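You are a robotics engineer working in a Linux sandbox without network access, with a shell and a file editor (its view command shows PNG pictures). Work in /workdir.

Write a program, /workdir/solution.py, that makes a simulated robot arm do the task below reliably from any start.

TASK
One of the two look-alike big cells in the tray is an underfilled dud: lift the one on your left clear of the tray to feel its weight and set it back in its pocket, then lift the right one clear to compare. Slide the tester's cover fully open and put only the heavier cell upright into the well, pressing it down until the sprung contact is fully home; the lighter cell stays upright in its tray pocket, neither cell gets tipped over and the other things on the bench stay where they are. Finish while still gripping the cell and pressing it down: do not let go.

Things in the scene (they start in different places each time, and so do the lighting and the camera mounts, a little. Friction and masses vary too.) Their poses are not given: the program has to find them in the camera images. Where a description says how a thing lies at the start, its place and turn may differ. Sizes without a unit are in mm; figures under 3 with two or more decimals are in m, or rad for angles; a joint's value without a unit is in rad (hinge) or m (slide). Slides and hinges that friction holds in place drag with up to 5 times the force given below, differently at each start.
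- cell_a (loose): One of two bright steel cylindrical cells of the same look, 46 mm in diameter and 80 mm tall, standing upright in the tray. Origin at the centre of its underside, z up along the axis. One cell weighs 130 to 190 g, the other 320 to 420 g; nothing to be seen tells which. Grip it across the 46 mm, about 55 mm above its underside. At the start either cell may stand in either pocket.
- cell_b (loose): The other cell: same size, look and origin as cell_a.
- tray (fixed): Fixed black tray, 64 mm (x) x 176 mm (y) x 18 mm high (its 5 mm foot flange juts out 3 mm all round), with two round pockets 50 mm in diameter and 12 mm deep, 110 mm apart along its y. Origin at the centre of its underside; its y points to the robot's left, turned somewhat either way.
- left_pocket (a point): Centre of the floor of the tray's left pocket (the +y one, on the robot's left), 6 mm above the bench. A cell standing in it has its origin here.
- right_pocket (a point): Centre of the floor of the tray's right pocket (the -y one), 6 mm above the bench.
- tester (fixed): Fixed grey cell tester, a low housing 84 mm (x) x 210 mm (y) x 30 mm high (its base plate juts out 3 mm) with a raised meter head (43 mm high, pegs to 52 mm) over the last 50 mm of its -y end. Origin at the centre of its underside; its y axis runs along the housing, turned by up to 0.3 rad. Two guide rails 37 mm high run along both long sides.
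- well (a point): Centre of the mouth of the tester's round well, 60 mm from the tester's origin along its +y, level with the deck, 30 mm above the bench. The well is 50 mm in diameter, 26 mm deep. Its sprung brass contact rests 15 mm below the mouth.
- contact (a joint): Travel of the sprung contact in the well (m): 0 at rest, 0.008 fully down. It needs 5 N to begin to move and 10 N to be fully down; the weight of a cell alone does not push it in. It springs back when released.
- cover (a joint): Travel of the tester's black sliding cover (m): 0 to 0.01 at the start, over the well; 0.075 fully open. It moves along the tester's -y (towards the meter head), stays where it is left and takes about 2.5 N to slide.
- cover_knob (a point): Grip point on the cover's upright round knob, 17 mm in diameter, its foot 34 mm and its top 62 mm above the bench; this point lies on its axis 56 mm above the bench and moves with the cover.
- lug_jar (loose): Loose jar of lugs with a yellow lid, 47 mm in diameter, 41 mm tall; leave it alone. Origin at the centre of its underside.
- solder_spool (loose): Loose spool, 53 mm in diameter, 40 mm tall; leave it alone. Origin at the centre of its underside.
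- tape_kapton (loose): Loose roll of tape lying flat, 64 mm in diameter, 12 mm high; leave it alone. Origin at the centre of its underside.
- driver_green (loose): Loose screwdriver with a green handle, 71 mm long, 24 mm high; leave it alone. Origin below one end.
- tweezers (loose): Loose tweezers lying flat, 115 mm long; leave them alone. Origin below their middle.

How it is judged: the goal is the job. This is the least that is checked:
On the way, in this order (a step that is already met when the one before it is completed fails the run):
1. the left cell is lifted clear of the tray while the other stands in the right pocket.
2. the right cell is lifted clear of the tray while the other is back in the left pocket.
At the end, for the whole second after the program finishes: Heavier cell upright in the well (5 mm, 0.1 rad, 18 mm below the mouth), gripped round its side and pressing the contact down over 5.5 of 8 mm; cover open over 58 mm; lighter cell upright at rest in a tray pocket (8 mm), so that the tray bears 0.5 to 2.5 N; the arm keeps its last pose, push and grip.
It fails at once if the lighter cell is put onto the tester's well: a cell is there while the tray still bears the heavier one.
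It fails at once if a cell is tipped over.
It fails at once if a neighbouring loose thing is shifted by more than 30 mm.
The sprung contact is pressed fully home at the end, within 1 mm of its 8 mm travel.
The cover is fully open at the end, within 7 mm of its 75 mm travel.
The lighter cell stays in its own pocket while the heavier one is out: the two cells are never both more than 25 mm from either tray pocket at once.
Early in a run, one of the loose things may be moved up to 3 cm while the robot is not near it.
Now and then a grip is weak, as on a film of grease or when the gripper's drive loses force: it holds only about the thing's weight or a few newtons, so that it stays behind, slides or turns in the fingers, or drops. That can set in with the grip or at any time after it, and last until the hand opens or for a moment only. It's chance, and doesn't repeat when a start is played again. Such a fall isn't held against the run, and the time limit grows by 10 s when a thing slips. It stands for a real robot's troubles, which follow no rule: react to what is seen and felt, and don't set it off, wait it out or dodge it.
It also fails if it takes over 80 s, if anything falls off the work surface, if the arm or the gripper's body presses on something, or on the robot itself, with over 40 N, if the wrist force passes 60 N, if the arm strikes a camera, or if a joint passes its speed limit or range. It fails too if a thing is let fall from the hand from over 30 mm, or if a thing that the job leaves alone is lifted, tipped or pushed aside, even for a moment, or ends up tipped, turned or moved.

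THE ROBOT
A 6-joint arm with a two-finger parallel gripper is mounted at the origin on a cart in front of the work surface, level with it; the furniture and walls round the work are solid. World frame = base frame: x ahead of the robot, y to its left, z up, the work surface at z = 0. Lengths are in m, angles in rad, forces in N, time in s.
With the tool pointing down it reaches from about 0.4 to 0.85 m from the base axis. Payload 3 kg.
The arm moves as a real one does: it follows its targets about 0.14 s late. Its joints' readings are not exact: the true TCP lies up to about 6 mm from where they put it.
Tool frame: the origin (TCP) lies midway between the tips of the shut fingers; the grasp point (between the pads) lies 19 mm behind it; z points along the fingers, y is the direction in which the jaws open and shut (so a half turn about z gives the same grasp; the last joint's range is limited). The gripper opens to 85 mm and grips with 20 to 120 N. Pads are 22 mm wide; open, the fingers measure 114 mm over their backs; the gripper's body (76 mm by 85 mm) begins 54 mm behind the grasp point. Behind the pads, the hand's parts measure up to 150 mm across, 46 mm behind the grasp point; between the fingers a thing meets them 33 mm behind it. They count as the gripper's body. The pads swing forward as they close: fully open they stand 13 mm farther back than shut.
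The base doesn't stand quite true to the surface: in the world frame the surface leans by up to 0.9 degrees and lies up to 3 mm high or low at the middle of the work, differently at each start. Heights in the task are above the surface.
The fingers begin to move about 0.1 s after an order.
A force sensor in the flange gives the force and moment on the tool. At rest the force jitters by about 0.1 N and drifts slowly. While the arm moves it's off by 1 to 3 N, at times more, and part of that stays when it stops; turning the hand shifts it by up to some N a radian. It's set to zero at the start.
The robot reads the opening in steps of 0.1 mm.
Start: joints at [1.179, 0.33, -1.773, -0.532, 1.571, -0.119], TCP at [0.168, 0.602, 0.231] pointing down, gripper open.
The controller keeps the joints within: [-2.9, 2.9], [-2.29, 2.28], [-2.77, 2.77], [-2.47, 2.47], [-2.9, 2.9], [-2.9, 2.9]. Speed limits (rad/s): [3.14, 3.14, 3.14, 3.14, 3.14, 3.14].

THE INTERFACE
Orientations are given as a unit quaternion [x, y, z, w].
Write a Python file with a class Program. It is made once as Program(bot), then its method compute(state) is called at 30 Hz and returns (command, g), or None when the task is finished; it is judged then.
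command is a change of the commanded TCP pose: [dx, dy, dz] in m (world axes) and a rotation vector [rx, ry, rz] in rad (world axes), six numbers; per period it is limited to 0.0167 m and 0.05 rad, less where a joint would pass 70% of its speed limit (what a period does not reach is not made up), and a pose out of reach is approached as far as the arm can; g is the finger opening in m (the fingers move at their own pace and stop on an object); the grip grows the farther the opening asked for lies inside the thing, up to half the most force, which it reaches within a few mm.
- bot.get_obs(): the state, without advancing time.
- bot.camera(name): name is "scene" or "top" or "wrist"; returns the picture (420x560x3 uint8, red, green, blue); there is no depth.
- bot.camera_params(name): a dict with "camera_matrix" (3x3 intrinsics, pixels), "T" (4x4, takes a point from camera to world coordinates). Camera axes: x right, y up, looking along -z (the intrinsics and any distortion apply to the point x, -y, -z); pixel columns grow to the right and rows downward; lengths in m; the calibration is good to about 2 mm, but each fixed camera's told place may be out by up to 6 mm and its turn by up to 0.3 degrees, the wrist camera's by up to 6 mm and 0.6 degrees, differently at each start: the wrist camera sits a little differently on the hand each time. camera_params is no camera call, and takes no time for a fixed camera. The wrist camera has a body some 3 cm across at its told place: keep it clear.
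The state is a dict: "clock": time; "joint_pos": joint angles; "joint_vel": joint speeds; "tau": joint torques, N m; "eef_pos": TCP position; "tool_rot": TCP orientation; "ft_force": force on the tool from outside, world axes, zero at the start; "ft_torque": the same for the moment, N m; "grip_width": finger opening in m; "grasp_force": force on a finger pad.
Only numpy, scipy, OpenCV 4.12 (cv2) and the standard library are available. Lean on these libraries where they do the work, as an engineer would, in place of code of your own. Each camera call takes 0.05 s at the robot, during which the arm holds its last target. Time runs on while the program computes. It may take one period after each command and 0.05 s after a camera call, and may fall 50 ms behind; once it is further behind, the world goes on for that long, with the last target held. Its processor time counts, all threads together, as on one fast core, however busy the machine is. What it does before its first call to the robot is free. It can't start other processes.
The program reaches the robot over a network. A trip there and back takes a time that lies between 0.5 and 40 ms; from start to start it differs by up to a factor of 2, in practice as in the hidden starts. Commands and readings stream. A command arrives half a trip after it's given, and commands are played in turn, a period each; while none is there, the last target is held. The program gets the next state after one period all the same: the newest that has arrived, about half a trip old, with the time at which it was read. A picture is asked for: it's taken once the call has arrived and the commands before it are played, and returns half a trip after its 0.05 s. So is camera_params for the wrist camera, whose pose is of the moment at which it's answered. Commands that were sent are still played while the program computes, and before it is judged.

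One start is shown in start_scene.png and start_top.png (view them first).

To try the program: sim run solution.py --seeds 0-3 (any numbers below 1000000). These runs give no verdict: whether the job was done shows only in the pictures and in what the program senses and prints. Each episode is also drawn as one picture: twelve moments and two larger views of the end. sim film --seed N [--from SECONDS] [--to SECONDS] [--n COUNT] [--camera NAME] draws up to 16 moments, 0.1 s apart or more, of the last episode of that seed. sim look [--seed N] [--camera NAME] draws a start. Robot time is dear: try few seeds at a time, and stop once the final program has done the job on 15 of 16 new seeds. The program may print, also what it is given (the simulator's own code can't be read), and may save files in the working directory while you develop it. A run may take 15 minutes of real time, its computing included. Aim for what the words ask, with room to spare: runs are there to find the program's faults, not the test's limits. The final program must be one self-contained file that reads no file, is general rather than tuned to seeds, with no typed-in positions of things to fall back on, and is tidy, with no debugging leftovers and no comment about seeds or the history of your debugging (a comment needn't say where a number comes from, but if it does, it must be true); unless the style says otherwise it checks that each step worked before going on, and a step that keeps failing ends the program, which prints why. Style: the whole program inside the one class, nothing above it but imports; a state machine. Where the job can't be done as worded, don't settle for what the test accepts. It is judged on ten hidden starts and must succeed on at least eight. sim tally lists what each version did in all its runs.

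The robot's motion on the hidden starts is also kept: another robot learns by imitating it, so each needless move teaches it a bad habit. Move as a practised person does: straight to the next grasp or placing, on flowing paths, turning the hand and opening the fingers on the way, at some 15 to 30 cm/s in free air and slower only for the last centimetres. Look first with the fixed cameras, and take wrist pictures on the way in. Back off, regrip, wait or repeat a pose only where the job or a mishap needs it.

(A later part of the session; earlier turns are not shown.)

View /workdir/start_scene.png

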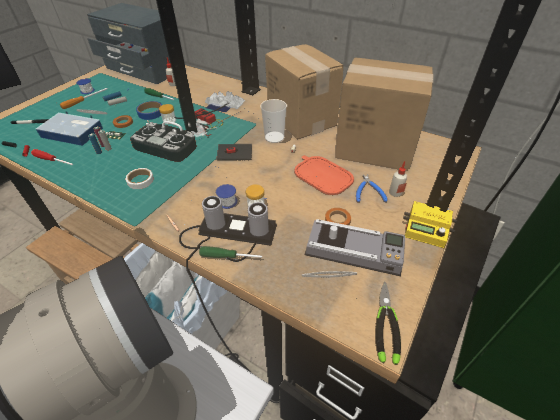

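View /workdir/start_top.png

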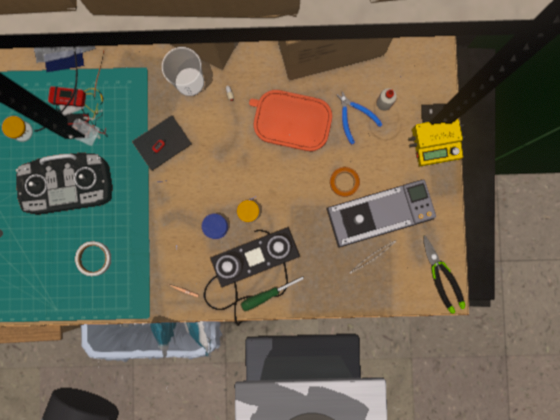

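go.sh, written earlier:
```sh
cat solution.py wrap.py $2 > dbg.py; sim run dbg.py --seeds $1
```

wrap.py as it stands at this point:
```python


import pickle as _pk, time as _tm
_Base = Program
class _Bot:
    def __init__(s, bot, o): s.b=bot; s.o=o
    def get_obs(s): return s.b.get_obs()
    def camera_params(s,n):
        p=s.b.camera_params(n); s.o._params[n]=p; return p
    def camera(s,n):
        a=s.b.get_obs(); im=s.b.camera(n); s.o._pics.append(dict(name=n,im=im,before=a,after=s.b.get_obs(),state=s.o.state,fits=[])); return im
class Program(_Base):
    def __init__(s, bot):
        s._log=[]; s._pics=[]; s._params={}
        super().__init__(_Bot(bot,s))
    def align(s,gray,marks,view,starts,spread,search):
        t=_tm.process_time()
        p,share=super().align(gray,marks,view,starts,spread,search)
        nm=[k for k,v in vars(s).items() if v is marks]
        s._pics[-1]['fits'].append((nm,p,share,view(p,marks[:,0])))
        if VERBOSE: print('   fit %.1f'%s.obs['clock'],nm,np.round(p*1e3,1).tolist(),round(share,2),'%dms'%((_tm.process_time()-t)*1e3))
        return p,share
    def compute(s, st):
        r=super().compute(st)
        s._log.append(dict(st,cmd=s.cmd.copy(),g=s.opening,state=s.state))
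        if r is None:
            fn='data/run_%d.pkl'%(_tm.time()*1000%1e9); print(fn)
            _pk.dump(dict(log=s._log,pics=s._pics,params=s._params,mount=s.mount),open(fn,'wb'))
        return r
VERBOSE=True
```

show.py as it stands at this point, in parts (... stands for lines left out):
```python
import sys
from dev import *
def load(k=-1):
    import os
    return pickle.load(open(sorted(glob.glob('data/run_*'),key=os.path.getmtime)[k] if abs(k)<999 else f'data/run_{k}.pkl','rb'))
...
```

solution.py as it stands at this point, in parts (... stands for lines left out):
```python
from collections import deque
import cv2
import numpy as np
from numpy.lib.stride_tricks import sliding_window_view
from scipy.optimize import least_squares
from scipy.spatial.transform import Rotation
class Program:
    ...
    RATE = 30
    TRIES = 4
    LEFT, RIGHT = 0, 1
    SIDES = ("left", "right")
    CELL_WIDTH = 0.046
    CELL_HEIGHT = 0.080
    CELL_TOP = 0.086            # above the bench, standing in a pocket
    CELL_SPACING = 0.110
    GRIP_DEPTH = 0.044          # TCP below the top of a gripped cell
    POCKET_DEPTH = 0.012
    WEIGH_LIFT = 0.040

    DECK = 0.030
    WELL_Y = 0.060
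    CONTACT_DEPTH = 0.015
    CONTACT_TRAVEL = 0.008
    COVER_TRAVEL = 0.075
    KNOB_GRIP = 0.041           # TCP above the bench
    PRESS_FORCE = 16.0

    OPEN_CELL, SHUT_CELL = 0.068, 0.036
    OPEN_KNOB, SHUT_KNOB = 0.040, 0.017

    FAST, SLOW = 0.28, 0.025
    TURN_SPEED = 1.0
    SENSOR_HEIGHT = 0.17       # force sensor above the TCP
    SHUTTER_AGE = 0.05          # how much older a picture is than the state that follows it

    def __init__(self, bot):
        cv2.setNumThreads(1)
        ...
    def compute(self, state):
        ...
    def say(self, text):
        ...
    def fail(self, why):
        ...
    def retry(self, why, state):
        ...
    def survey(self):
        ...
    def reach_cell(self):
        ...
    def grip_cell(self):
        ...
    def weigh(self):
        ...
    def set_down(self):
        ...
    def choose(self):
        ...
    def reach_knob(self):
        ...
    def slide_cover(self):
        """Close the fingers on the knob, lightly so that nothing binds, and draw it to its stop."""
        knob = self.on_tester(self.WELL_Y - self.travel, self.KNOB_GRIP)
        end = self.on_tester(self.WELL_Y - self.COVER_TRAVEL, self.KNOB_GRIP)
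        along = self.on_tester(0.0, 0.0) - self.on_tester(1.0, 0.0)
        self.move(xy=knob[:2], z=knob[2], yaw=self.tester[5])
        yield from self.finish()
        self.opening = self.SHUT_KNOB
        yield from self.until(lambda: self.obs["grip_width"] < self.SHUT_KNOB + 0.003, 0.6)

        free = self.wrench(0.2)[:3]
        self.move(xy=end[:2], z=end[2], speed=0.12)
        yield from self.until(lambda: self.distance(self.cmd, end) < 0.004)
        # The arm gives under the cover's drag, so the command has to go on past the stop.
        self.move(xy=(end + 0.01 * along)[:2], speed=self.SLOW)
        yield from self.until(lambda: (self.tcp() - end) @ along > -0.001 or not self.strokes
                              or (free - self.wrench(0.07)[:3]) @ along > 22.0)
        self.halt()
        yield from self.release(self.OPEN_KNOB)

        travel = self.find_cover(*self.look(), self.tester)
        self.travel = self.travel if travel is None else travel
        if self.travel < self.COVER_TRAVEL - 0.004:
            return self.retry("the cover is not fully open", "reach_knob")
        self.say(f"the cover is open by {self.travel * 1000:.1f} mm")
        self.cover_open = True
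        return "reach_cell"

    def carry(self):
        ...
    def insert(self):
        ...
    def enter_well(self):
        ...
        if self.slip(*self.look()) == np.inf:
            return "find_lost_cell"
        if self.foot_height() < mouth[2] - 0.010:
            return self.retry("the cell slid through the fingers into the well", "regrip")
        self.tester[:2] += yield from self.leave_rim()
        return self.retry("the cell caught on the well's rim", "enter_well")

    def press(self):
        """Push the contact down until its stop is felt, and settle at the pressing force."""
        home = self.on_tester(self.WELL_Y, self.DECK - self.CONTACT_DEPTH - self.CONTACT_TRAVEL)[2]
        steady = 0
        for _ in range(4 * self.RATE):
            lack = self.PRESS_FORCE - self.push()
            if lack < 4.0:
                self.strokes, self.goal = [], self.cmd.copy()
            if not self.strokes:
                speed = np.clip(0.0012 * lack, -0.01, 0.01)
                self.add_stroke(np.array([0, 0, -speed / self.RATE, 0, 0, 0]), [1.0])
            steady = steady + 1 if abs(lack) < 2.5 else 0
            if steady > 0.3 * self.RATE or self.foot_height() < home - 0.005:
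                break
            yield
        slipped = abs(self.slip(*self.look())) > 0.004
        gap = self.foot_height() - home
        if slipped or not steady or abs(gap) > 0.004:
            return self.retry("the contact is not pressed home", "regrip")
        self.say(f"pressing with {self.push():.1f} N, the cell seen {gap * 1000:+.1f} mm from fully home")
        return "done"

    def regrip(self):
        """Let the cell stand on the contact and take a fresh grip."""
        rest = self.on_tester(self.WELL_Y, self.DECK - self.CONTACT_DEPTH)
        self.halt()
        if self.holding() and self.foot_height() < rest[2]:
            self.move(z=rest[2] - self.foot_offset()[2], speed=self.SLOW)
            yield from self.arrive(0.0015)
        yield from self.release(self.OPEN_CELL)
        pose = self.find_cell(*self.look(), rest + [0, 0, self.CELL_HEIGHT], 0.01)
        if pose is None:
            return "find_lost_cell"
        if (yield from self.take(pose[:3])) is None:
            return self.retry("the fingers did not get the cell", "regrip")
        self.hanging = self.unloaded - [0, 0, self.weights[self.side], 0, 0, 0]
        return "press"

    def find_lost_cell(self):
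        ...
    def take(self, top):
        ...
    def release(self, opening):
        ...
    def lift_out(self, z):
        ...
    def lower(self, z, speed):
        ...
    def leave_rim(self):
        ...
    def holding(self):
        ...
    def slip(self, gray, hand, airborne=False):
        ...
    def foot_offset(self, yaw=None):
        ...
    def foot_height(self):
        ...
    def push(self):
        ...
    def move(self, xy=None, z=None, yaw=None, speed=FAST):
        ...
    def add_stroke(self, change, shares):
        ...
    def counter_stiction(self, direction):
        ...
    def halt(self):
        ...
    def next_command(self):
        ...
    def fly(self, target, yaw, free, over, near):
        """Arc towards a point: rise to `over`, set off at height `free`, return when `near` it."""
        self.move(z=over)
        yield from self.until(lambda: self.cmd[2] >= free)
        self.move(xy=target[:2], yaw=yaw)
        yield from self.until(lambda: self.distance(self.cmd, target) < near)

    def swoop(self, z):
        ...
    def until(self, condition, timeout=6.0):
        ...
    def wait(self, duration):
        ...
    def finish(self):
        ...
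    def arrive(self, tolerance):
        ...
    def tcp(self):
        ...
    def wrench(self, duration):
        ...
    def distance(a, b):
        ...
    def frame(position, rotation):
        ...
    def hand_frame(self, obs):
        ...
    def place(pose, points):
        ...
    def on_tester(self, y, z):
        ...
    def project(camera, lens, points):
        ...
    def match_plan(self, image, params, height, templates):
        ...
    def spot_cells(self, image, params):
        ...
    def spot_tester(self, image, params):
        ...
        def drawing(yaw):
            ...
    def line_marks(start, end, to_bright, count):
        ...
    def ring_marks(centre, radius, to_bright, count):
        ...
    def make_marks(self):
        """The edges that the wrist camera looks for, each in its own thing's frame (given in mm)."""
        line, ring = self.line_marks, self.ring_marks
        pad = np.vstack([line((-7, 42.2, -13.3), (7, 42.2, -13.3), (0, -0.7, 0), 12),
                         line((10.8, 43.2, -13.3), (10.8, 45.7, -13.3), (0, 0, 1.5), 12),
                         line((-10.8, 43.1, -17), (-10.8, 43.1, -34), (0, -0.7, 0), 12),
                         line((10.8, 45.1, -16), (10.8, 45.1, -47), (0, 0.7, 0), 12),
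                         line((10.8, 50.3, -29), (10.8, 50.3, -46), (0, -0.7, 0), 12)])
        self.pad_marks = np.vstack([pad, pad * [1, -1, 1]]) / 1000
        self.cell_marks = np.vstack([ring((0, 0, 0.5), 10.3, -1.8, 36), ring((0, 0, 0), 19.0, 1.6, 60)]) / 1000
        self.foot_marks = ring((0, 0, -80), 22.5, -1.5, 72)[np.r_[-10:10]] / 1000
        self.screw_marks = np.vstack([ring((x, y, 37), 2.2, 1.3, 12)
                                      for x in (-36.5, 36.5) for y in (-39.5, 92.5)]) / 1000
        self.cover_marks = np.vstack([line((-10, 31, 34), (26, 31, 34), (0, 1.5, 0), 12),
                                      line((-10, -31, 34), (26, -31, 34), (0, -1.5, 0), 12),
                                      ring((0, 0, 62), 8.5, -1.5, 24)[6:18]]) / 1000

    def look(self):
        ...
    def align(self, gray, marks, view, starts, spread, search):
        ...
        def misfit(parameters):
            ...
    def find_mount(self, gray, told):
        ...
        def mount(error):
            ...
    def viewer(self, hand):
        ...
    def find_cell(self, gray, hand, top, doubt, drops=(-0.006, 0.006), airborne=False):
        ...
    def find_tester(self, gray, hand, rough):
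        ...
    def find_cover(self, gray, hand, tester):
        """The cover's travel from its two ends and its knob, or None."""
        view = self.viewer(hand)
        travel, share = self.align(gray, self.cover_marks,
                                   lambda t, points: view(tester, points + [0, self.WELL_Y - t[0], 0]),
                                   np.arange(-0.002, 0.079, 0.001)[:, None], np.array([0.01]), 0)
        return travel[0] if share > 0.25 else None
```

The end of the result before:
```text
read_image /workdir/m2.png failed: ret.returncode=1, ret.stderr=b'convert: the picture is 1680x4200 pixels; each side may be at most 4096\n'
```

```bash
cd /workdir; python3 - <<'E'
from show import *
from solution import Program
d=load()
for s in d['log']:
    if 22.6<s['clock']<24.4 and int(s['clock']*30)%2 or 26.7<s['clock']<27.8: print(round(s['clock'],2),(s['cmd'][2]*1e3).round(1),(s['eef_pos'][2]*1e3).round(2),s['ft_force'].round(1),s['tau'][:4].round(1),round(s['grasp_force'],1))
p=Program(None)
for x in d['pics'][:18]:
    for f in x['fits']:
        if f[0] in ([],['cell_marks']):
            H=p.hand_frame(x['after']);print(x['state'],(H[:3,:3].T@(f[1][:3]-H[:3,3])*1e3).round(1),round(x['after']['clock']-x['before']['clock'],3),((x['after']['eef_pos']-x['before']['eef_pos'])*1e3).round(1))
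E
python3 show.py -1 13 27 >/dev/null
```

View /workdir/m2.png

```text
22.65 47.1 52.03 [ 6.2 -5.7 -3.2] [-15.8  -4.9  -4.1 -14.4] 61.8
22.72 45.4 50.35 [ 6.8 -5.6 -3.6] [-15.8  -5.   -4.2 -14.4] 61.8
22.78 43.7 48.67 [ 6.7 -5.3 -3.3] [-15.8  -5.1  -4.4 -14.4] 61.8
22.85 42.4 47.0 [ 6.  -4.8 -0.9] [-15.8  -5.2  -4.4 -14.4] 61.9
22.92 41.9 45.63 [ 5.7 -4.7  3.2] [-15.8  -3.5  -4.3 -12.9] 62.1
22.98 41.5 44.23 [ 5.9 -5.4  3.6] [-15.8  -4.6  -4.2 -12.6] 62.2
23.05 40.9 43.32 [ 6.2 -6.1  4.7] [-15.8  -3.8  -4.  -12.4] 62.2
23.12 40.2 42.69 [ 7.  -6.1  4.7] [-15.7  -2.9  -3.8 -12.3] 62.2
23.18 39.5 42.05 [ 6.9 -5.8  4.5] [-15.8  -2.6  -3.6 -12.1] 62.2
23.25 38.9 41.38 [ 7.4 -5.9  5.5] [-15.7  -2.4  -3.2 -11.9] 62.3
23.32 38.3 40.68 [ 7.3 -5.4  5.7] [-15.8  -2.4  -3.  -11.9] 62.4
23.38 37.7 40.02 [ 7.3 -5.6  6. ] [-15.7  -2.4  -2.8 -11.8] 62.4
23.45 37.2 39.41 [ 7.2 -5.4  6.6] [-15.7  -2.3  -2.6 -11.7] 62.4
23.52 36.7 38.86 [ 6.5 -5.3  9.9] [-15.7  -1.4  -2.4 -11.3] 62.9
23.58 36.4 38.36 [ 6.9 -5.6  9.4] [-15.7  -1.4  -2.2 -11.1] 63.0
23.65 36.1 37.89 [ 6.3 -6.4  9.6] [-15.8  -1.6  -2.1 -11. ] 63.0
23.72 35.9 37.5 [ 6.3 -6.2  9.9] [-15.7  -1.4  -1.9 -11. ] 63.0
23.78 35.6 37.18 [ 6.9 -6.3  9.8] [-15.8  -1.5  -1.8 -11. ] 63.0
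23.85 35.3 36.88 [ 6.9 -6.5  9.5] [-15.7  -1.4  -1.7 -11. ] 63.0
23.92 35.0 36.59 [ 6.8 -6.7  9.3] [-15.7  -1.4  -1.6 -10.9] 63.0
23.98 34.7 36.3 [ 6.9 -6.7  9.2] [-15.7  -1.3  -1.4 -10.9] 63.0
24.05 34.3 36.0 [ 7.3 -6.8  8.7] [-15.7  -1.3  -1.3 -10.9] 63.0
24.12 34.0 35.68 [ 7.4 -7.   9.3] [-15.8  -1.2  -1.1 -10.8] 63.0
24.18 33.7 35.35 [ 7.5 -7.5  9.4] [-15.7  -1.2  -1.  -10.8] 63.0
24.25 33.4 35.02 [ 8.  -7.5  9.7] [-15.7  -1.3  -0.8 -10.8] 63.0
24.38 35.0 34.46 [ 7.8 -7.8  9.7] [-15.7  -1.7  -0.6 -10.7] 63.0
26.71 38.3 40.43 [ 7.4 -5.8  5. ] [-16.9  -2.8   6.9 -11.8] 63.6
26.74 38.1 40.11 [ 7.5 -6.1  5.3] [-16.9  -2.7   7.  -11.8] 63.6
26.77 37.8 39.8 [ 7.7 -6.2  5.6] [-16.9  -2.5   7.1 -11.7] 63.6
26.81 37.6 39.51 [ 7.8 -6.3  5.9] [-16.9  -2.5   7.2 -11.6] 63.6
26.84 37.4 39.24 [ 7.5 -6.4  6.2] [-16.9  -2.4   7.2 -11.6] 63.6
26.88 37.2 38.99 [ 7.6 -6.3  6.3] [-16.9  -2.3   7.3 -11.6] 63.6
26.91 37.0 38.75 [ 7.6 -5.9  6.2] [-16.9  -2.3   7.4 -11.5] 63.7
26.94 36.8 38.52 [ 7.6 -5.7  6.5] [-16.9  -2.3   7.5 -11.5] 63.7
26.98 36.8 38.37 [ 6.2 -4.8 12.9] [-16.9  -0.4   7.6 -10.8] 64.4
27.01 36.9 38.34 [ 3.2 -3.5 17.1] [-16.9   0.9   7.6 -10.2] 65.0
27.04 37.2 38.31 [ 3.  -4.2 19.8] [-16.9   1.9   7.7  -9.6] 65.1
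27.07 37.5 38.31 [ 3.  -4.1 20.9] [-16.9   2.1   7.7  -9.1] 65.3
27.11 37.9 38.3 [ 3.1 -4.  21.1] [-16.8   1.7   7.7  -8.9] 65.4
27.14 38.2 38.3 [ 3.  -4.3 20.4] [-16.9  -1.8   7.6  -8.6] 65.4
27.18 38.5 38.3 [ 3.1 -4.1 20.5] [-16.9  -8.2   7.5  -7.6] 65.4
27.21 38.9 38.3 [ 2.9 -4.1 20.4] [-16.9 -15.3   7.4  -6.2] 65.4
27.24 39.2 38.3 [ 3.  -3.9 20.6] [-16.9 -22.9   7.3  -4.6] 65.4
27.27 39.5 38.31 [ 3.2 -4.1 20.6] [-16.9 -30.7   7.2  -2.8] 65.4
27.31 39.9 38.31 [ 3.  -4.2 20.4] [-16.9 -38.6   7.   -0.9] 65.4
27.34 40.2 38.3 [ 3.2 -4.1 20.6] [-16.9 -46.6   6.9   1. ] 65.4
27.38 40.5 38.31 [ 3.  -4.1 20.5] [-16.9 -54.7   6.8   3. ] 65.4
27.41 40.8 38.34 [ 3.  -4.3 17.7] [-16.9 -57.2   6.7   5. ] 65.3
27.44 40.9 38.42 [ 6.7 -6.4  7.8] [-16.9 -60.2   6.6   4.4] 64.3
27.48 40.7 38.45 [ 7.4 -5.8  6.4] [-16.9 -60.1   6.5   3.8] 64.1
27.51 40.5 38.58 [ 8.1 -5.6  6.6] [-16.9 -59.5   6.4   3.6] 64.1
27.54 40.4 38.76 [ 8.  -5.9  6.5] [-16.9 -58.4   6.4   3.5] 64.0
27.57 40.2 38.9 [ 7.7 -5.8  6.6] [-16.9 -58.1   6.4   3.5] 64.0
27.61 40.0 38.95 [ 7.5 -5.9  6.4] [-16.9 -58.2   6.4   3.5] 64.0
27.64 39.8 38.96 [ 7.6 -5.9  6.2] [-16.8 -55.    6.4   3.1] 64.0
27.68 39.6 38.95 [ 7.7 -5.7  6.2] [-16.9 -51.    6.5   2.4] 64.0
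27.71 39.4 38.94 [ 7.5 -5.8  6.5] [-16.9 -46.7   6.5   1.5] 64.0
27.74 39.2 38.95 [ 7.7 -6.   6.2] [-16.9 -42.1   6.6   0.5] 64.0
27.77 39.0 38.94 [ 7.6 -5.9  6.2] [-16.9 -37.4   6.7  -0.5] 64.0
reach_cell [-7.   4.2 47.6] 0.067 [ 0.7 -0.9 -7.7]
grip_cell [ -0.4  -0.1 -43.1] 0.067 [0. 0. 0.]
weigh [ -0.2  -0.  -43.7] 0.058 [0. 0. 0.]
set_down [ -0.1   0.2 -43.8] 0.058 [0. 0. 0.]
reach_cell [-1.7  0.4 18.9] 0.058 [ 0.2 -1.1 -6. ]
grip_cell [  0.   -0.1 -43.1] 0.067 [0. 0. 0.]
weigh [ -0.3  -0.  -42.7] 0.067 [0. 0. 0.]
set_down [ -0.4   0.2 -42. ] 0.067 [0.1 0.  0.1]
reach_cell [-1.2 -0.8 19.6] 0.067 [-0.2  1.1 -6.9]
grip_cell [ -0.2   0.1 -43.4] 0.067 [-0.   0.1 -0. ]
carry [  0.4   0.  -38.9] 0.067 [-0.7 -0.   6.6]
insert [ -0.   -1.5 -48. ] 0.058 [ 0.8 -1.5 -4.7]
press [  0.2  -0.1 -48.1] 0.058 [-0.  -0.  -0.3]
regrip [ -0.2   0.4 -45.1] 0.067 [ 0.1 -0.   0.3]
```

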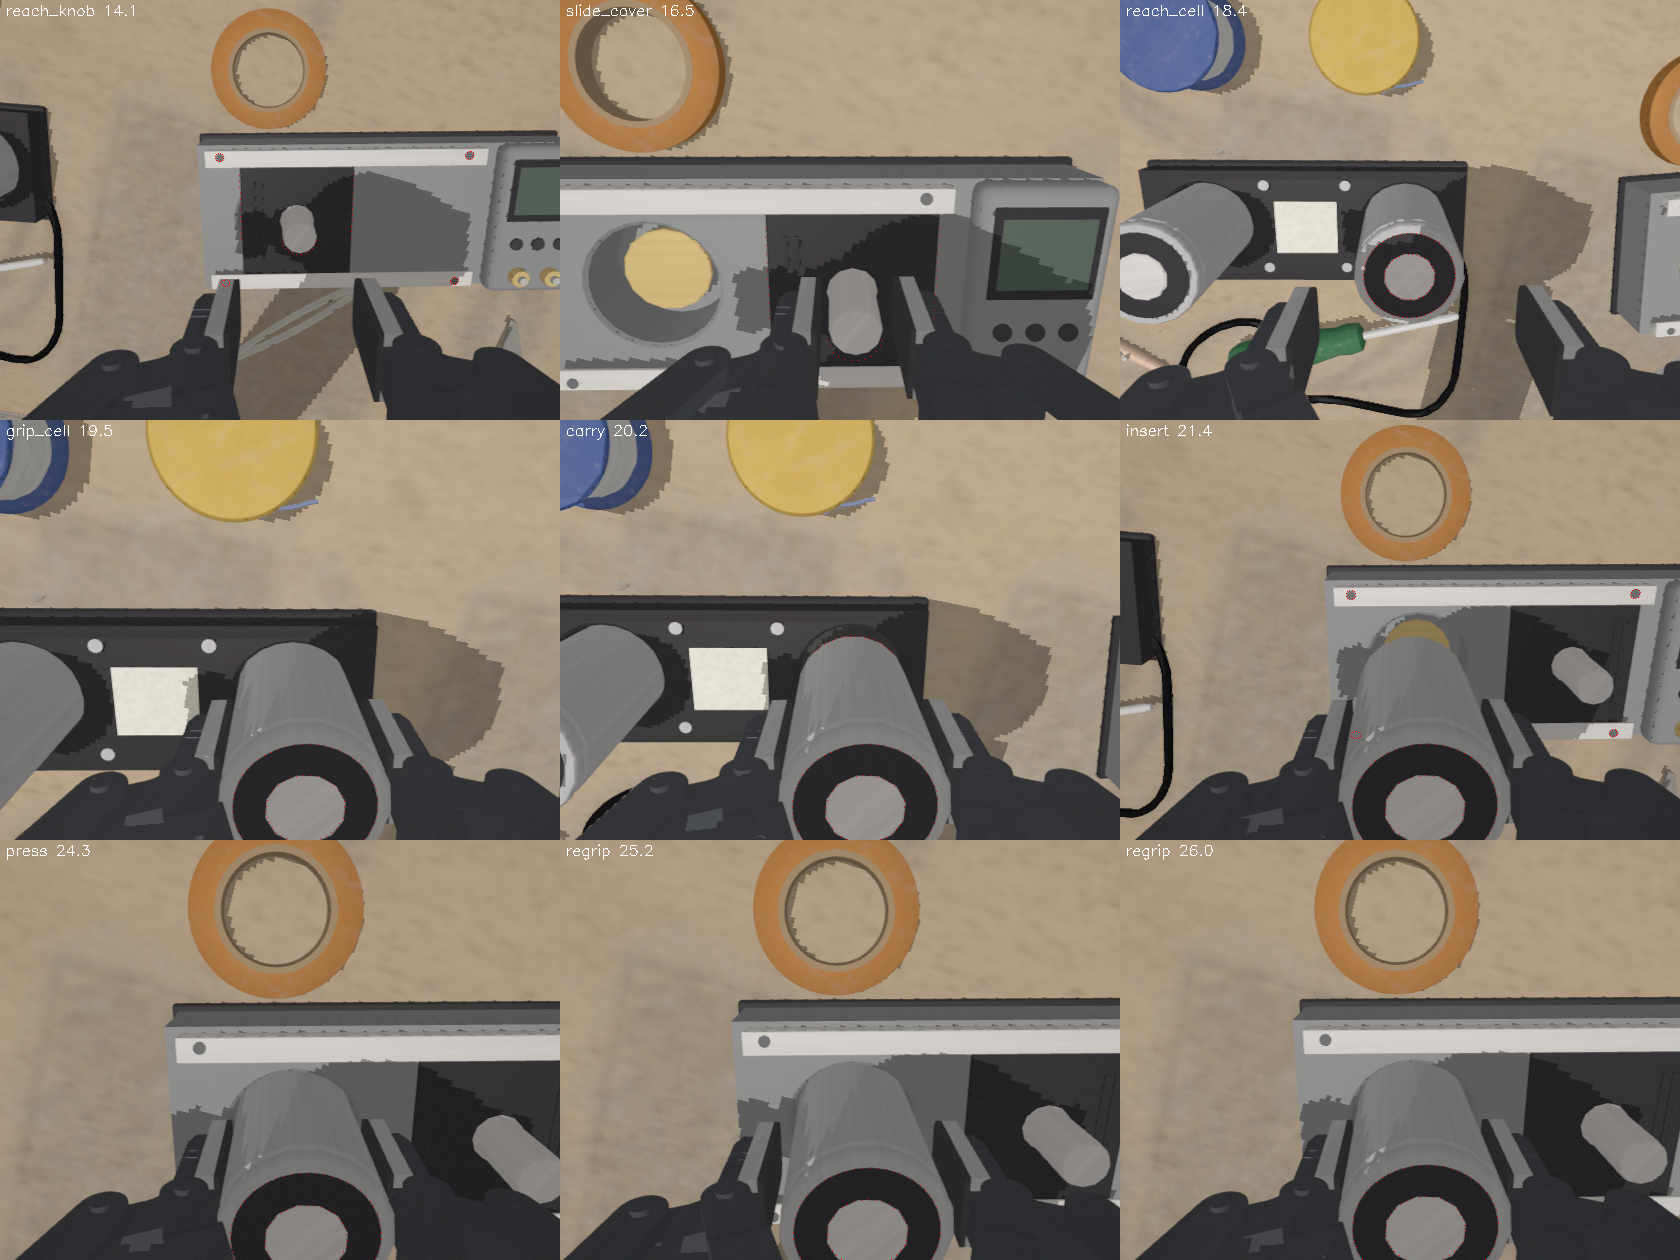

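```bash
cd /workdir; python3 - <<'E'
s=open('solution.py').read()
a=s.index('    def press(self):');b=s.index('    def regrip(self):')
s=s[:a]+'''    def press(self):
        """Creep on until the contact's stop is felt, then hold the push and check it."""
        home = self.on_tester(self.WELL_Y, self.DECK - self.CONTACT_DEPTH - self.CONTACT_TRAVEL)[2]
        yield from self.until(lambda: not self.strokes or self.push() > self.STOP_FORCE)
        self.strokes, self.goal = [], self.cmd.copy()
        while self.push() < self.STOP_FORCE and self.foot_height() > home - 0.004:
            self.add_stroke(np.array([0, 0, -self.CREEP / self.RATE, 0, 0, 0]), [1.0])
            yield
        yield from self.wait(0.2)
        slip = self.slip(*self.look())
        yield
        gap = self.foot_height() - home
        if abs(slip) > 0.003 or self.push() < self.STOP_FORCE or abs(gap) > 0.004:
            return self.retry("the cell is not held firmly against the contact's stop", "regrip")
        self.say(f"pressing with {self.push():.1f} N, the cell seen {gap * 1000:+.1f} mm from fully home")
        return "done"

'''+s[b:]
s=s.replace("    PRESS_FORCE = 16.0\n","    STOP_FORCE = 14.0           # well over the 10 N of the contact's spring\n")
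s=s.replace("FAST, SLOW = 0.28, 0.025","FAST, SLOW, CREEP = 0.28, 0.025, 0.006")
s=s.replace('''        self.hanging = self.unloaded - [0, 0, self.weights[self.side], 0, 0, 0]
''','''        self.hanging = self.unloaded - [0, 0, self.weights[self.side], 0, 0, 0]
        self.move(z=self.goal[2] - self.CONTACT_TRAVEL + 0.002, speed=self.SLOW)
''')
s=s.replace('''line((-10, 31, 34), (26, 31, 34), (0, 1.5, 0), 12),
                                      line((-10, -31, 34), (26, -31, 34), (0, -1.5, 0), 12),
                                      ring((0, 0, 62), 8.5, -1.5, 24)[6:18]]) / 1000''','''line((0, y, 34), (27, y, 34), (0, y / 20, 0), 16) for y in (-31, 31)]) / 1000''')
s=s.replace("from its two ends and its knob","from its two ends").replace("share > 0.25","share > 0.35")
s=s.replace('''        self.move(z=over)
        yield from self.until(lambda: self.cmd[2] >= free)
        self.move(xy=target[:2], yaw=yaw)
''','''        if self.cmd[2] < free:
            self.move(z=over)
            yield from self.until(lambda: self.cmd[2] >= free)
        self.move(xy=target[:2], z=over, yaw=yaw)
''')
s=s.replace("> -0.001 or not self.strokes","> -0.0015 or not self.strokes").replace("@ along > 22.0","@ along > 20.0")
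open('solution.py','w').write(s)
w=open('wrap.py').read()
w=w.replace("        r=super().compute(st)\n","        r=super().compute(st)\n        if r is None and s._hold>0:\n            s._hold-=1; r=(np.zeros(6),s.opening)\n            if s._hold%15==0: print('   hold',np.round(st['ft_force']-s.hanging[:3],1),round(st['eef_pos'][2]*1e3,2))\n").replace("s._log=[];","s._hold=45; s._log=[];")
open('wrap.py','w').write(w)
E
bash go.sh 2-4
```

```text
seed 2: ran (29.32 s, 0.07 s of it while the program computed)
  peaks (forces smoothed over 0.04 s; joint_speed as a share of its limit): {'wrist_N': 26.81, 'joint_speed': 0.48}
  printed:
       fit 0.0 ['pad_marks'] [6.1, -1.2, 0.4, 0.2, 0.1, -6.3] 0.79 38ms
       fit 2.5 ['cell_marks'] [494.7, 236.2, 79.7, 0.0, 0.2, 0.0] 1.0 32ms
       fit 3.8 ['cell_marks'] [495.5, 236.7, 81.2, 0.1, 0.5, -0.0] 0.73 15ms
       fit 5.4 [] [495.4, 231.9, 120.6, -0.1, -0.2, -0.0] 0.11 15ms
       fit 5.4 [] [495.0, 236.4, 80.6, 0.1, 15.2, 0.0] 1.0 19ms
      5.4 s weigh: the cell slipped while it was weighed
       fit 5.7 ['cell_marks'] [495.3, 236.3, 81.2, 0.1, 0.5, 0.0] 0.99 11ms
       fit 6.8 ['cell_marks'] [496.0, 236.7, 81.3, 0.1, 0.9, 0.0] 0.78 18ms
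       fit 8.4 [] [494.7, 236.5, 120.0, 0.9, 13.5, -0.0] 0.8 7ms
      8.4 s weigh: the left cell weighs 1.74 N
       fit 9.9 ['cell_marks'] [495.5, 236.7, 81.2, 0.2, 0.7, -0.0] 0.78 14ms
       fit 11.3 ['cell_marks'] [473.2, 128.6, 78.6, -0.0, 0.3, 0.0] 1.0 19ms
       fit 12.5 ['cell_marks'] [473.8, 128.5, 80.4, 0.1, 0.5, -0.0] 0.72 14ms
       fit 14.1 [] [473.0, 128.5, 119.4, 0.7, 13.6, -0.0] 0.77 3ms
     14.1 s weigh: the right cell weighs 4.89 N
       fit 15.6 ['cell_marks'] [474.0, 128.4, 80.4, 0.1, 0.5, -0.0] 0.73 17ms
     15.6 s choose: the right cell is the heavier
       fit 17.1 ['screw_marks'] [527.4, -54.0, -7.4, -4.5, -1.3, 278.6] 0.79 13ms
       fit 17.1 ['cover_marks'] [6.3] 0.81 11ms
       fit 19.4 ['cover_marks'] [73.1] 0.94 10ms
     19.4 s slide_cover: the cover is open by 73.1 mm
       fit 21.2 ['cell_marks'] [473.6, 128.3, 78.6, 0.1, 0.3, -0.0] 1.0 23ms
       fit 22.3 ['cell_marks'] [474.2, 128.4, 80.4, -0.1, 0.5, -0.0] 0.72 15ms
       fit 23.0 [] [473.8, 128.4, 101.0, 0.2, 12.9, 0.0] 0.78 10ms
       fit 24.1 ['cell_marks'] [510.8, 10.9, 132.8, -0.3, 0.5, -0.0] 0.73 7ms
       fit 24.1 ['screw_marks'] [527.1, -53.6, -6.9, -3.4, -0.9, 279.1] 0.75 11ms
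       fit 26.4 ['cell_marks'] [511.8, 4.7, 80.1, -0.2, 0.4, 0.0] 0.73 9ms
     26.5 s press: pressing with 27.5 N, the cell seen +0.2 mm from fully home
       hold [-4.9  0.7 27.8] 35.18
       hold [-5.1  0.5 27.9] 35.17
       hold [-4.9  0.7 27.6] 35.18
    data/run_222139562.pkl
seed 3: ran (26.54 s)
  peaks (forces smoothed over 0.04 s; joint_speed as a share of its limit): {'wrist_N': 24.76, 'joint_speed': 0.34}
  printed:
       fit 0.0 ['pad_marks'] [1.1, -1.0, 3.5, -7.0, 0.4, 0.3] 0.86 37ms
       fit 2.7 ['cell_marks'] [465.0, 120.3, 75.9, -0.0, 0.1, 0.0] 1.0 23ms
       fit 4.1 ['cell_marks'] [465.7, 120.5, 77.7, -0.3, 0.3, 0.0] 0.81 19ms
       fit 5.7 [] [464.0, 120.9, 116.4, -0.9, 4.3, 0.0] 0.85 6ms
      5.7 s weigh: the left cell weighs 2.32 N
       fit 7.2 ['cell_marks'] [464.4, 120.7, 77.8, 0.0, 0.5, -0.0] 0.82 18ms
       fit 8.6 ['cell_marks'] [471.1, 10.4, 76.1, 0.0, 0.1, -0.0] 1.0 19ms
       fit 9.7 ['cell_marks'] [471.7, 10.9, 77.5, -0.1, 0.5, -0.0] 0.82 18ms
       fit 11.3 [] [471.2, 10.4, 116.7, 0.3, 2.0, 0.0] 0.85 7ms
     11.3 s weigh: the right cell weighs 4.25 N
       fit 12.8 ['cell_marks'] [470.4, 10.6, 77.5, 0.0, 0.4, -0.0] 0.82 15ms
     12.8 s choose: the right cell is the heavier
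       fit 14.3 ['screw_marks'] [511.4, -170.1, -8.2, -0.9, -1.3, -136.8] 0.75 11ms
       fit 14.3 ['cover_marks'] [6.0] 0.97 11ms
       fit 16.6 ['cover_marks'] [73.8] 0.97 11ms
     16.6 s slide_cover: the cover is open by 73.8 mm
       fit 18.2 ['cell_marks'] [470.0, 10.3, 77.0, 0.0, 0.2, -0.0] 1.0 19ms
       fit 19.4 ['cell_marks'] [470.7, 10.6, 77.5, -0.1, 0.5, 0.0] 0.84 9ms
       fit 20.1 [] [471.3, 10.5, 98.8, -0.4, 0.8, 0.0] 0.87 6ms
       fit 21.1 ['cell_marks'] [518.6, -106.5, 129.0, -0.1, 0.7, 0.0] 0.84 7ms
       fit 21.1 ['screw_marks'] [511.2, -170.1, -8.0, -0.9, -2.1, -136.8] 0.75 8ms
       fit 23.6 ['cell_marks'] [519.7, -110.6, 78.2, 0.1, 0.5, -0.0] 0.84 7ms
     23.7 s press: pressing with 27.3 N, the cell seen -0.8 mm from fully home
       hold [-5.2  2.5 27.4] 34.57
       hold [-5.2  2.6 27.5] 34.58
       hold [-5.4  2.6 27.5] 34.59
    data/run_222118978.pkl
seed 4: ran (26.62 s)
  peaks (forces smoothed over 0.04 s; joint_speed as a share of its limit): {'wrist_N': 25.11, 'joint_speed': 0.29}
  printed:
       fit 0.0 ['pad_marks'] [0.4, -0.4, -3.5, -5.9, 0.6, 4.5] 0.84 35ms
       fit 2.5 ['cell_marks'] [505.0, 184.9, 81.0, -0.1, 0.2, -0.0] 0.99 30ms
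       fit 3.9 ['cell_marks'] [505.9, 185.5, 82.4, -0.3, 1.1, 0.0] 0.77 15ms
       fit 5.5 [] [504.9, 185.3, 121.0, -6.8, 24.3, 0.0] 0.84 12ms
      5.5 s weigh: the left cell weighs 2.24 N
       fit 7.0 ['cell_marks'] [506.9, 185.2, 82.3, -0.4, 1.1, -0.0] 0.79 14ms
       fit 8.4 ['cell_marks'] [514.5, 76.5, 82.6, -0.1, 0.3, 0.0] 1.0 13ms
       fit 9.5 ['cell_marks'] [515.1, 75.8, 82.6, -0.2, 1.3, -0.0] 0.82 15ms
       fit 11.1 [] [514.0, 76.8, 121.4, -4.2, 24.2, 0.0] 0.85 11ms
     11.1 s weigh: the right cell weighs 4.57 N
       fit 12.6 ['cell_marks'] [515.4, 76.9, 82.6, -0.3, 1.0, -0.0] 0.79 18ms
     12.6 s choose: the right cell is the heavier
       fit 14.2 ['screw_marks'] [490.4, -131.4, -2.0, -1.1, 6.3, 275.8] 0.75 17ms
       fit 14.2 ['cover_marks'] [8.5] 0.84 12ms
       fit 16.5 ['cover_marks'] [73.8] 1.0 11ms
     16.5 s slide_cover: the cover is open by 73.8 mm
       fit 18.3 ['cell_marks'] [515.2, 76.6, 81.9, -0.1, 0.3, 0.0] 1.0 19ms
       fit 19.4 ['cell_marks'] [515.7, 76.8, 82.8, -0.3, 0.9, -0.0] 0.8 7ms
       fit 20.1 [] [514.5, 77.3, 103.7, -5.9, 25.1, 0.0] 0.84 10ms
       fit 21.3 ['cell_marks'] [480.1, -67.8, 137.6, -0.7, 0.6, 0.0] 0.81 7ms
       fit 21.3 ['screw_marks'] [490.4, -131.4, -1.7, -9.4, 8.5, 276.5] 0.85 12ms
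       fit 23.7 ['cell_marks'] [476.8, -72.4, 84.6, -0.5, 0.8, 0.0] 0.8 8ms
     23.8 s press: pressing with 28.0 N, the cell seen -0.2 mm from fully home
       hold [-4.   2.1 28.5] 40.9
       hold [-4.   2.1 28.5] 40.9
       hold [-4.3  2.  28.4] 40.9
    data/run_222121521.pkl
seed 2 drawn, picture: /workdir/pics/film_10_2.png
seed 3 drawn, picture: /workdir/pics/film_10_3.png
seed 4 drawn, picture: /workdir/pics/film_10_4.png
3 run
```

```bash
cd /workdir; python3 show.py 222139562
```

View /workdir/m.png

View /workdir/pics/film_10_2.png

```text
[(2.5, 'grip_cell'), (3.8, 'weigh'), (5.4, 'set_down'), (5.7, 'grip_cell'), (6.8, 'weigh'), (8.4, 'set_down'), (9.9, 'reach_cell'), (11.3, 'grip_cell'), (12.5, 'weigh'), (14.1, 'set_down'), (15.6, 'reach_knob'), (17.1, 'slide_cover'), (19.4, 'reach_cell'), (21.2, 'grip_cell'), (22.3, 'carry'), (23.6, 'insert'), (24.1, 'enter_well'), (25.3, 'press'), (26.5, 'done')]
```

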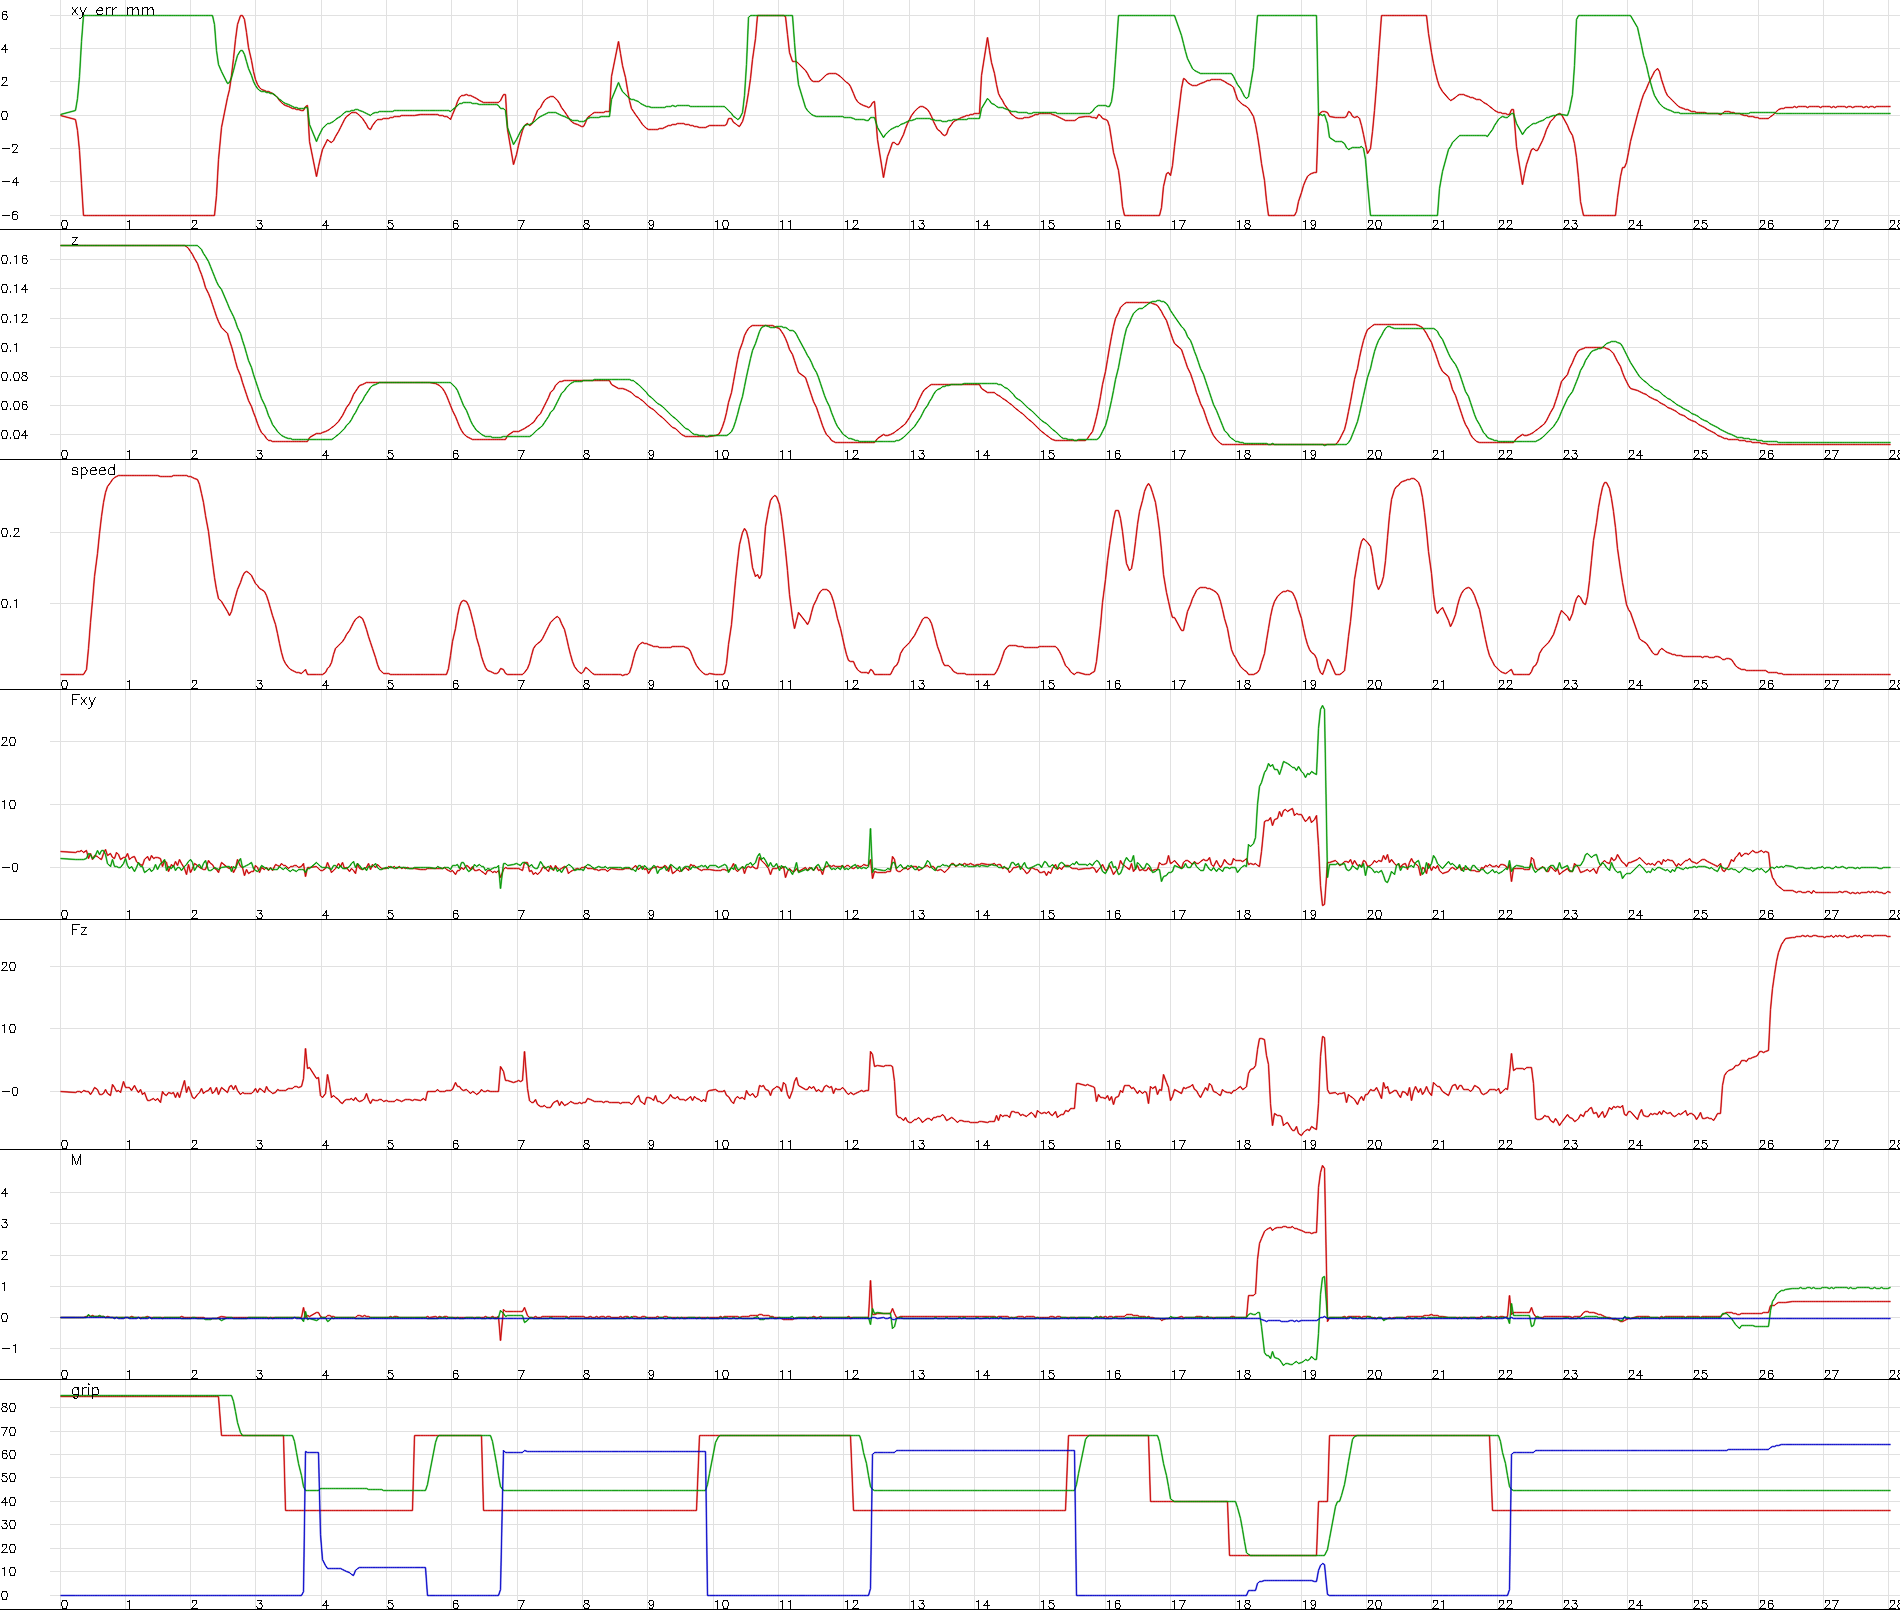

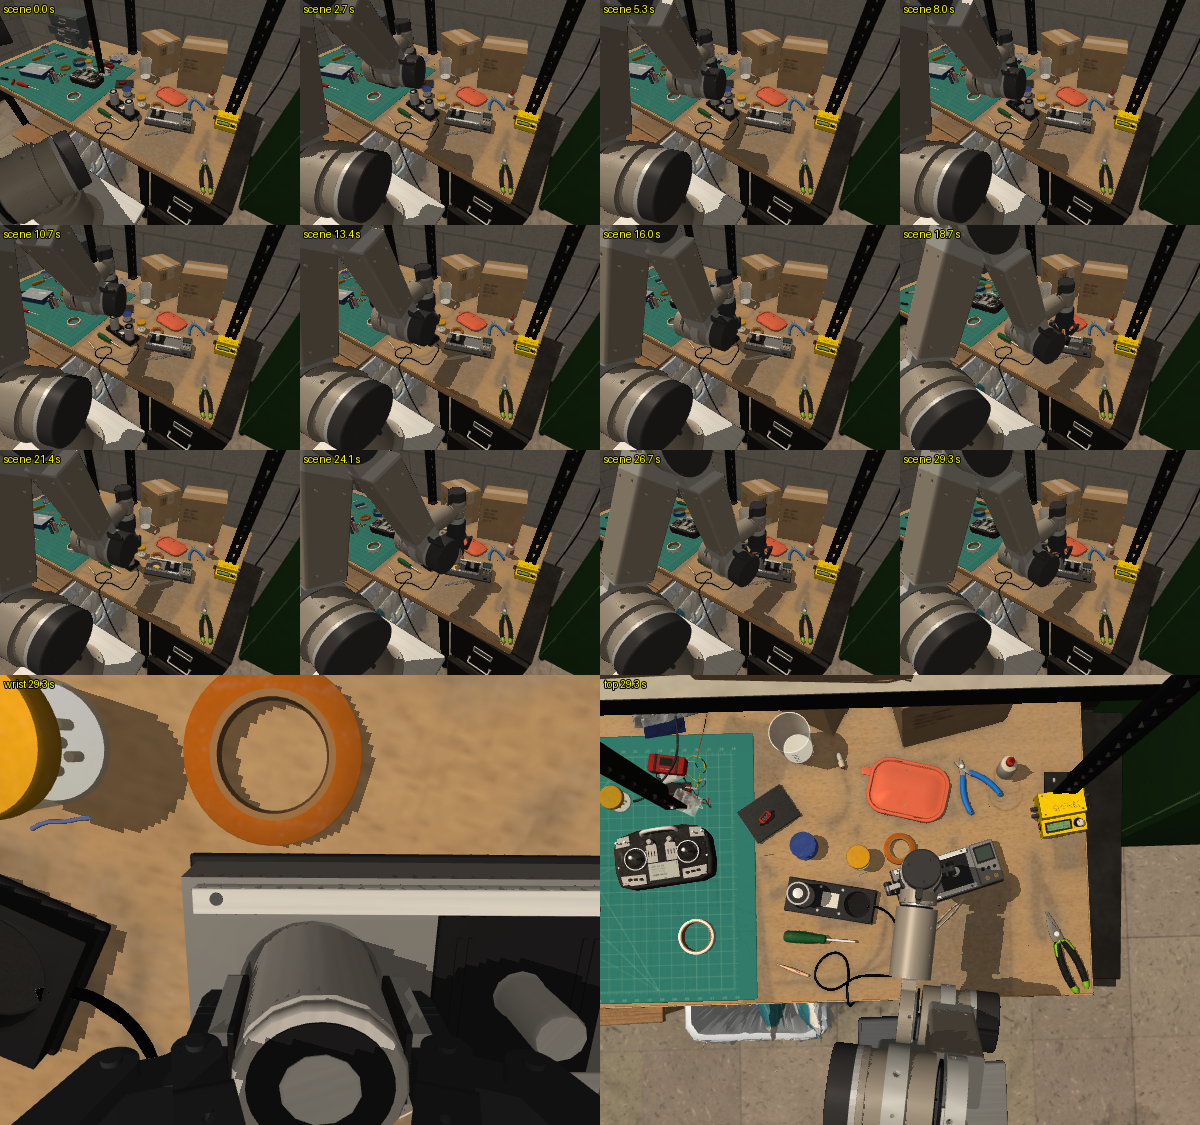

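```bash
cd /workdir; cat > an.py <<'E'
from show import *
from solution import Program
import os
p=Program(None)
fs=sorted(glob.glob('data/run_*'),key=os.path.getmtime)[int(sys.argv[1]):]
for f in fs:
    d=pickle.load(open(f,'rb'));p.lens=d['params']['wrist']['camera_matrix'];p.mount=d['mount'];log=d['log']
    t=np.array([s['clock'] for s in log]);F=np.array([s['ft_force'] for s in log]);gf=np.array([s['grasp_force'] for s in log]);st=np.array([s['state'] for s in log]);P=np.array([s['eef_pos'] for s in log])
    out=[]
    for x in d['pics']:
        for ft in x['fits']:
            if ft[0]==['screw_marks'] and x['state']=='reach_knob': T=ft[1]
        if x['state']=='slide_cover':
            im=x['im'].astype(np.float32);ch=cv2.GaussianBlur(200*(im[...,0]-im[...,2])/(im[...,0]+10),(0,0),.6).clip(0)
            v=p.viewer(p.hand_frame(x['after']))
            q,sh=p.align(ch,p.ring_marks((0,.06,.015),.018,-.001,48),lambda a,X:v(T,X+[*a,0]),[np.zeros(2)],np.array([.02,.02]),8);out.append(('brass',(q*1e3).round(1).tolist(),round(sh,2)))
    m=np.flatnonzero(st=='enter_well');lat=np.linalg.norm(F[m,:2]-np.median(F[m,:2],0),axis=1).max() if len(m) else 0
    m2=np.flatnonzero((st=='weigh')|(st=='set_down'));lat2=np.linalg.norm(F[m2,:2]-np.median(F[m2,:2],0),axis=1).max()
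    W=[]
    for i in np.flatnonzero((st[:-1]=='weigh')&(st[1:]=='set_down')):
        a=i
        while gf[a]>1:a-=1
        b=i
        while gf[b]>1:b+=1
        z=F[:,2];W.append([z[a-26:a-2].mean()-z[i-15:i].mean(),z[a-8:a-1].mean()-z[i-15:i].mean(),z[a-26:a-2].mean()-z[i+10:i+32].mean(),z[b+1:b+6].mean()-z[b-9:b-1].mean(),-z[i-15:i].mean()])
    print(f[-13:],out,'well lat %.1f tray lat %.1f'%(lat,lat2),np.round(W[-2:],1).tolist(),'diff',np.abs(np.subtract(W[-1],W[-2])).round(2))
    if len(sys.argv)>2:
        m=np.flatnonzero(st=='slide_cover')[-14:]
        for i in m: print(round(t[i],2),(log[i]['cmd'][1]*1e3).round(1),(P[i,1]*1e3).round(1),F[i].round(1))
E
python3 an.py 1; python3 an.py -2 v
```

```text
222013110.pkl [('brass', [1.2, 0.6], np.float64(0.96))] well lat 1.3 tray lat 1.4 [[2.4, 2.5, 1.4, 1.6, 2.4], [3.7, 3.8, 3.3, 3.6, 3.7]] diff [1.32 1.31 1.91 1.98 1.28]
222118978.pkl [('brass', [0.9, 1.0], np.float64(0.83))] well lat 0.9 tray lat 2.5 [[2.3, 2.4, 0.9, 1.7, 3.0], [4.2, 4.1, 3.7, 4.2, 4.7]] diff [1.86 1.71 2.82 2.46 1.74]
222121521.pkl [('brass', [1.2, 0.8], np.float64(0.96))] well lat 1.1 tray lat 5.4 [[2.2, 2.3, 1.4, 1.6, 2.0], [4.5, 4.9, 3.5, 2.5, 4.1]] diff [2.24 2.62 2.16 0.92 2.1 ]
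222139562.pkl [('brass', [0.0, 2.4], np.float64(0.88))] well lat 0.9 tray lat 2.1 [[1.8, 1.7, 1.4, 1.3, 1.6], [4.9, 4.5, 3.8, 4.4, 4.7]] diff [3.14 2.89 2.38 3.13 3.09]
222121521.pkl [('brass', [1.2, 0.8], np.float64(0.96))] well lat 1.1 tray lat 5.4 [[2.2, 2.3, 1.4, 1.6, 2.0], [4.5, 4.9, 3.5, 2.5, 4.1]] diff [2.24 2.62 2.16 0.92 2.1 ]
16.05 -145.9 -131.1 [ 5.3 15.7  1. ]
16.08 -146.7 -133.8 [ 6.2 15.4  0.9]
16.12 -147.4 -136.1 [ 7.3 16.2  0.5]
16.15 -148.2 -137.9 [ 6.2 15.5  1.6]
16.18 -149.0 -139.4 [ 6.  16.4  0.5]
16.22 -149.7 -140.6 [ 5.4 15.6  1.1]
16.25 -150.5 -141.6 [ 4.7 15.   1. ]
16.28 -151.3 -142.6 [ 5.5 15.1  1.2]
16.32 -152.1 -143.5 [ 5.8 14.7  1.3]
16.35 -144.3 -144.3 [ 5.5 15.2  1.5]
16.38 -144.3 -144.8 [-0.3 23.9  7.8]
16.42 -144.3 -144.7 [-5.3 23.6 15.1]
16.45 -144.3 -144.7 [-5.  23.5 15.1]
16.48 -144.3 -145.1 [-0.4  5.   1. ]
222139562.pkl [('brass', [0.0, 2.4], np.float64(0.88))] well lat 0.9 tray lat 2.1 [[1.8, 1.7, 1.4, 1.3, 1.6], [4.9, 4.5, 3.8, 4.4, 4.7]] diff [3.14 2.89 2.38 3.13 3.09]
18.97 -68.5 -54.2 [ 6.  14.7 -6.8]
19.0 -69.2 -57.0 [ 5.9 14.  -7. ]
19.03 -70.0 -59.3 [ 5.3 13.6 -6.6]
19.07 -70.7 -61.2 [ 4.8 12.9 -6.2]
19.1 -71.5 -62.8 [ 5.1 13.7 -6.1]
19.13 -72.3 -64.0 [ 5.7 13.4 -6.2]
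19.17 -73.1 -65.1 [ 4.6 13.9 -5.7]
19.2 -73.8 -66.0 [ 5.2 13.6 -6. ]
19.23 -74.6 -66.9 [ 5.8 13.4 -6.1]
19.27 -67.5 -67.5 [ 1.  20.8 -1.9]
19.3 -67.5 -67.5 [-5.3 23.8  5.6]
19.33 -67.5 -67.5 [-8.5 24.5  8.8]
19.37 -67.5 -67.4 [-8.4 23.9  8.6]
19.4 -67.5 -67.9 [-1.7 -3.   0.2]
```

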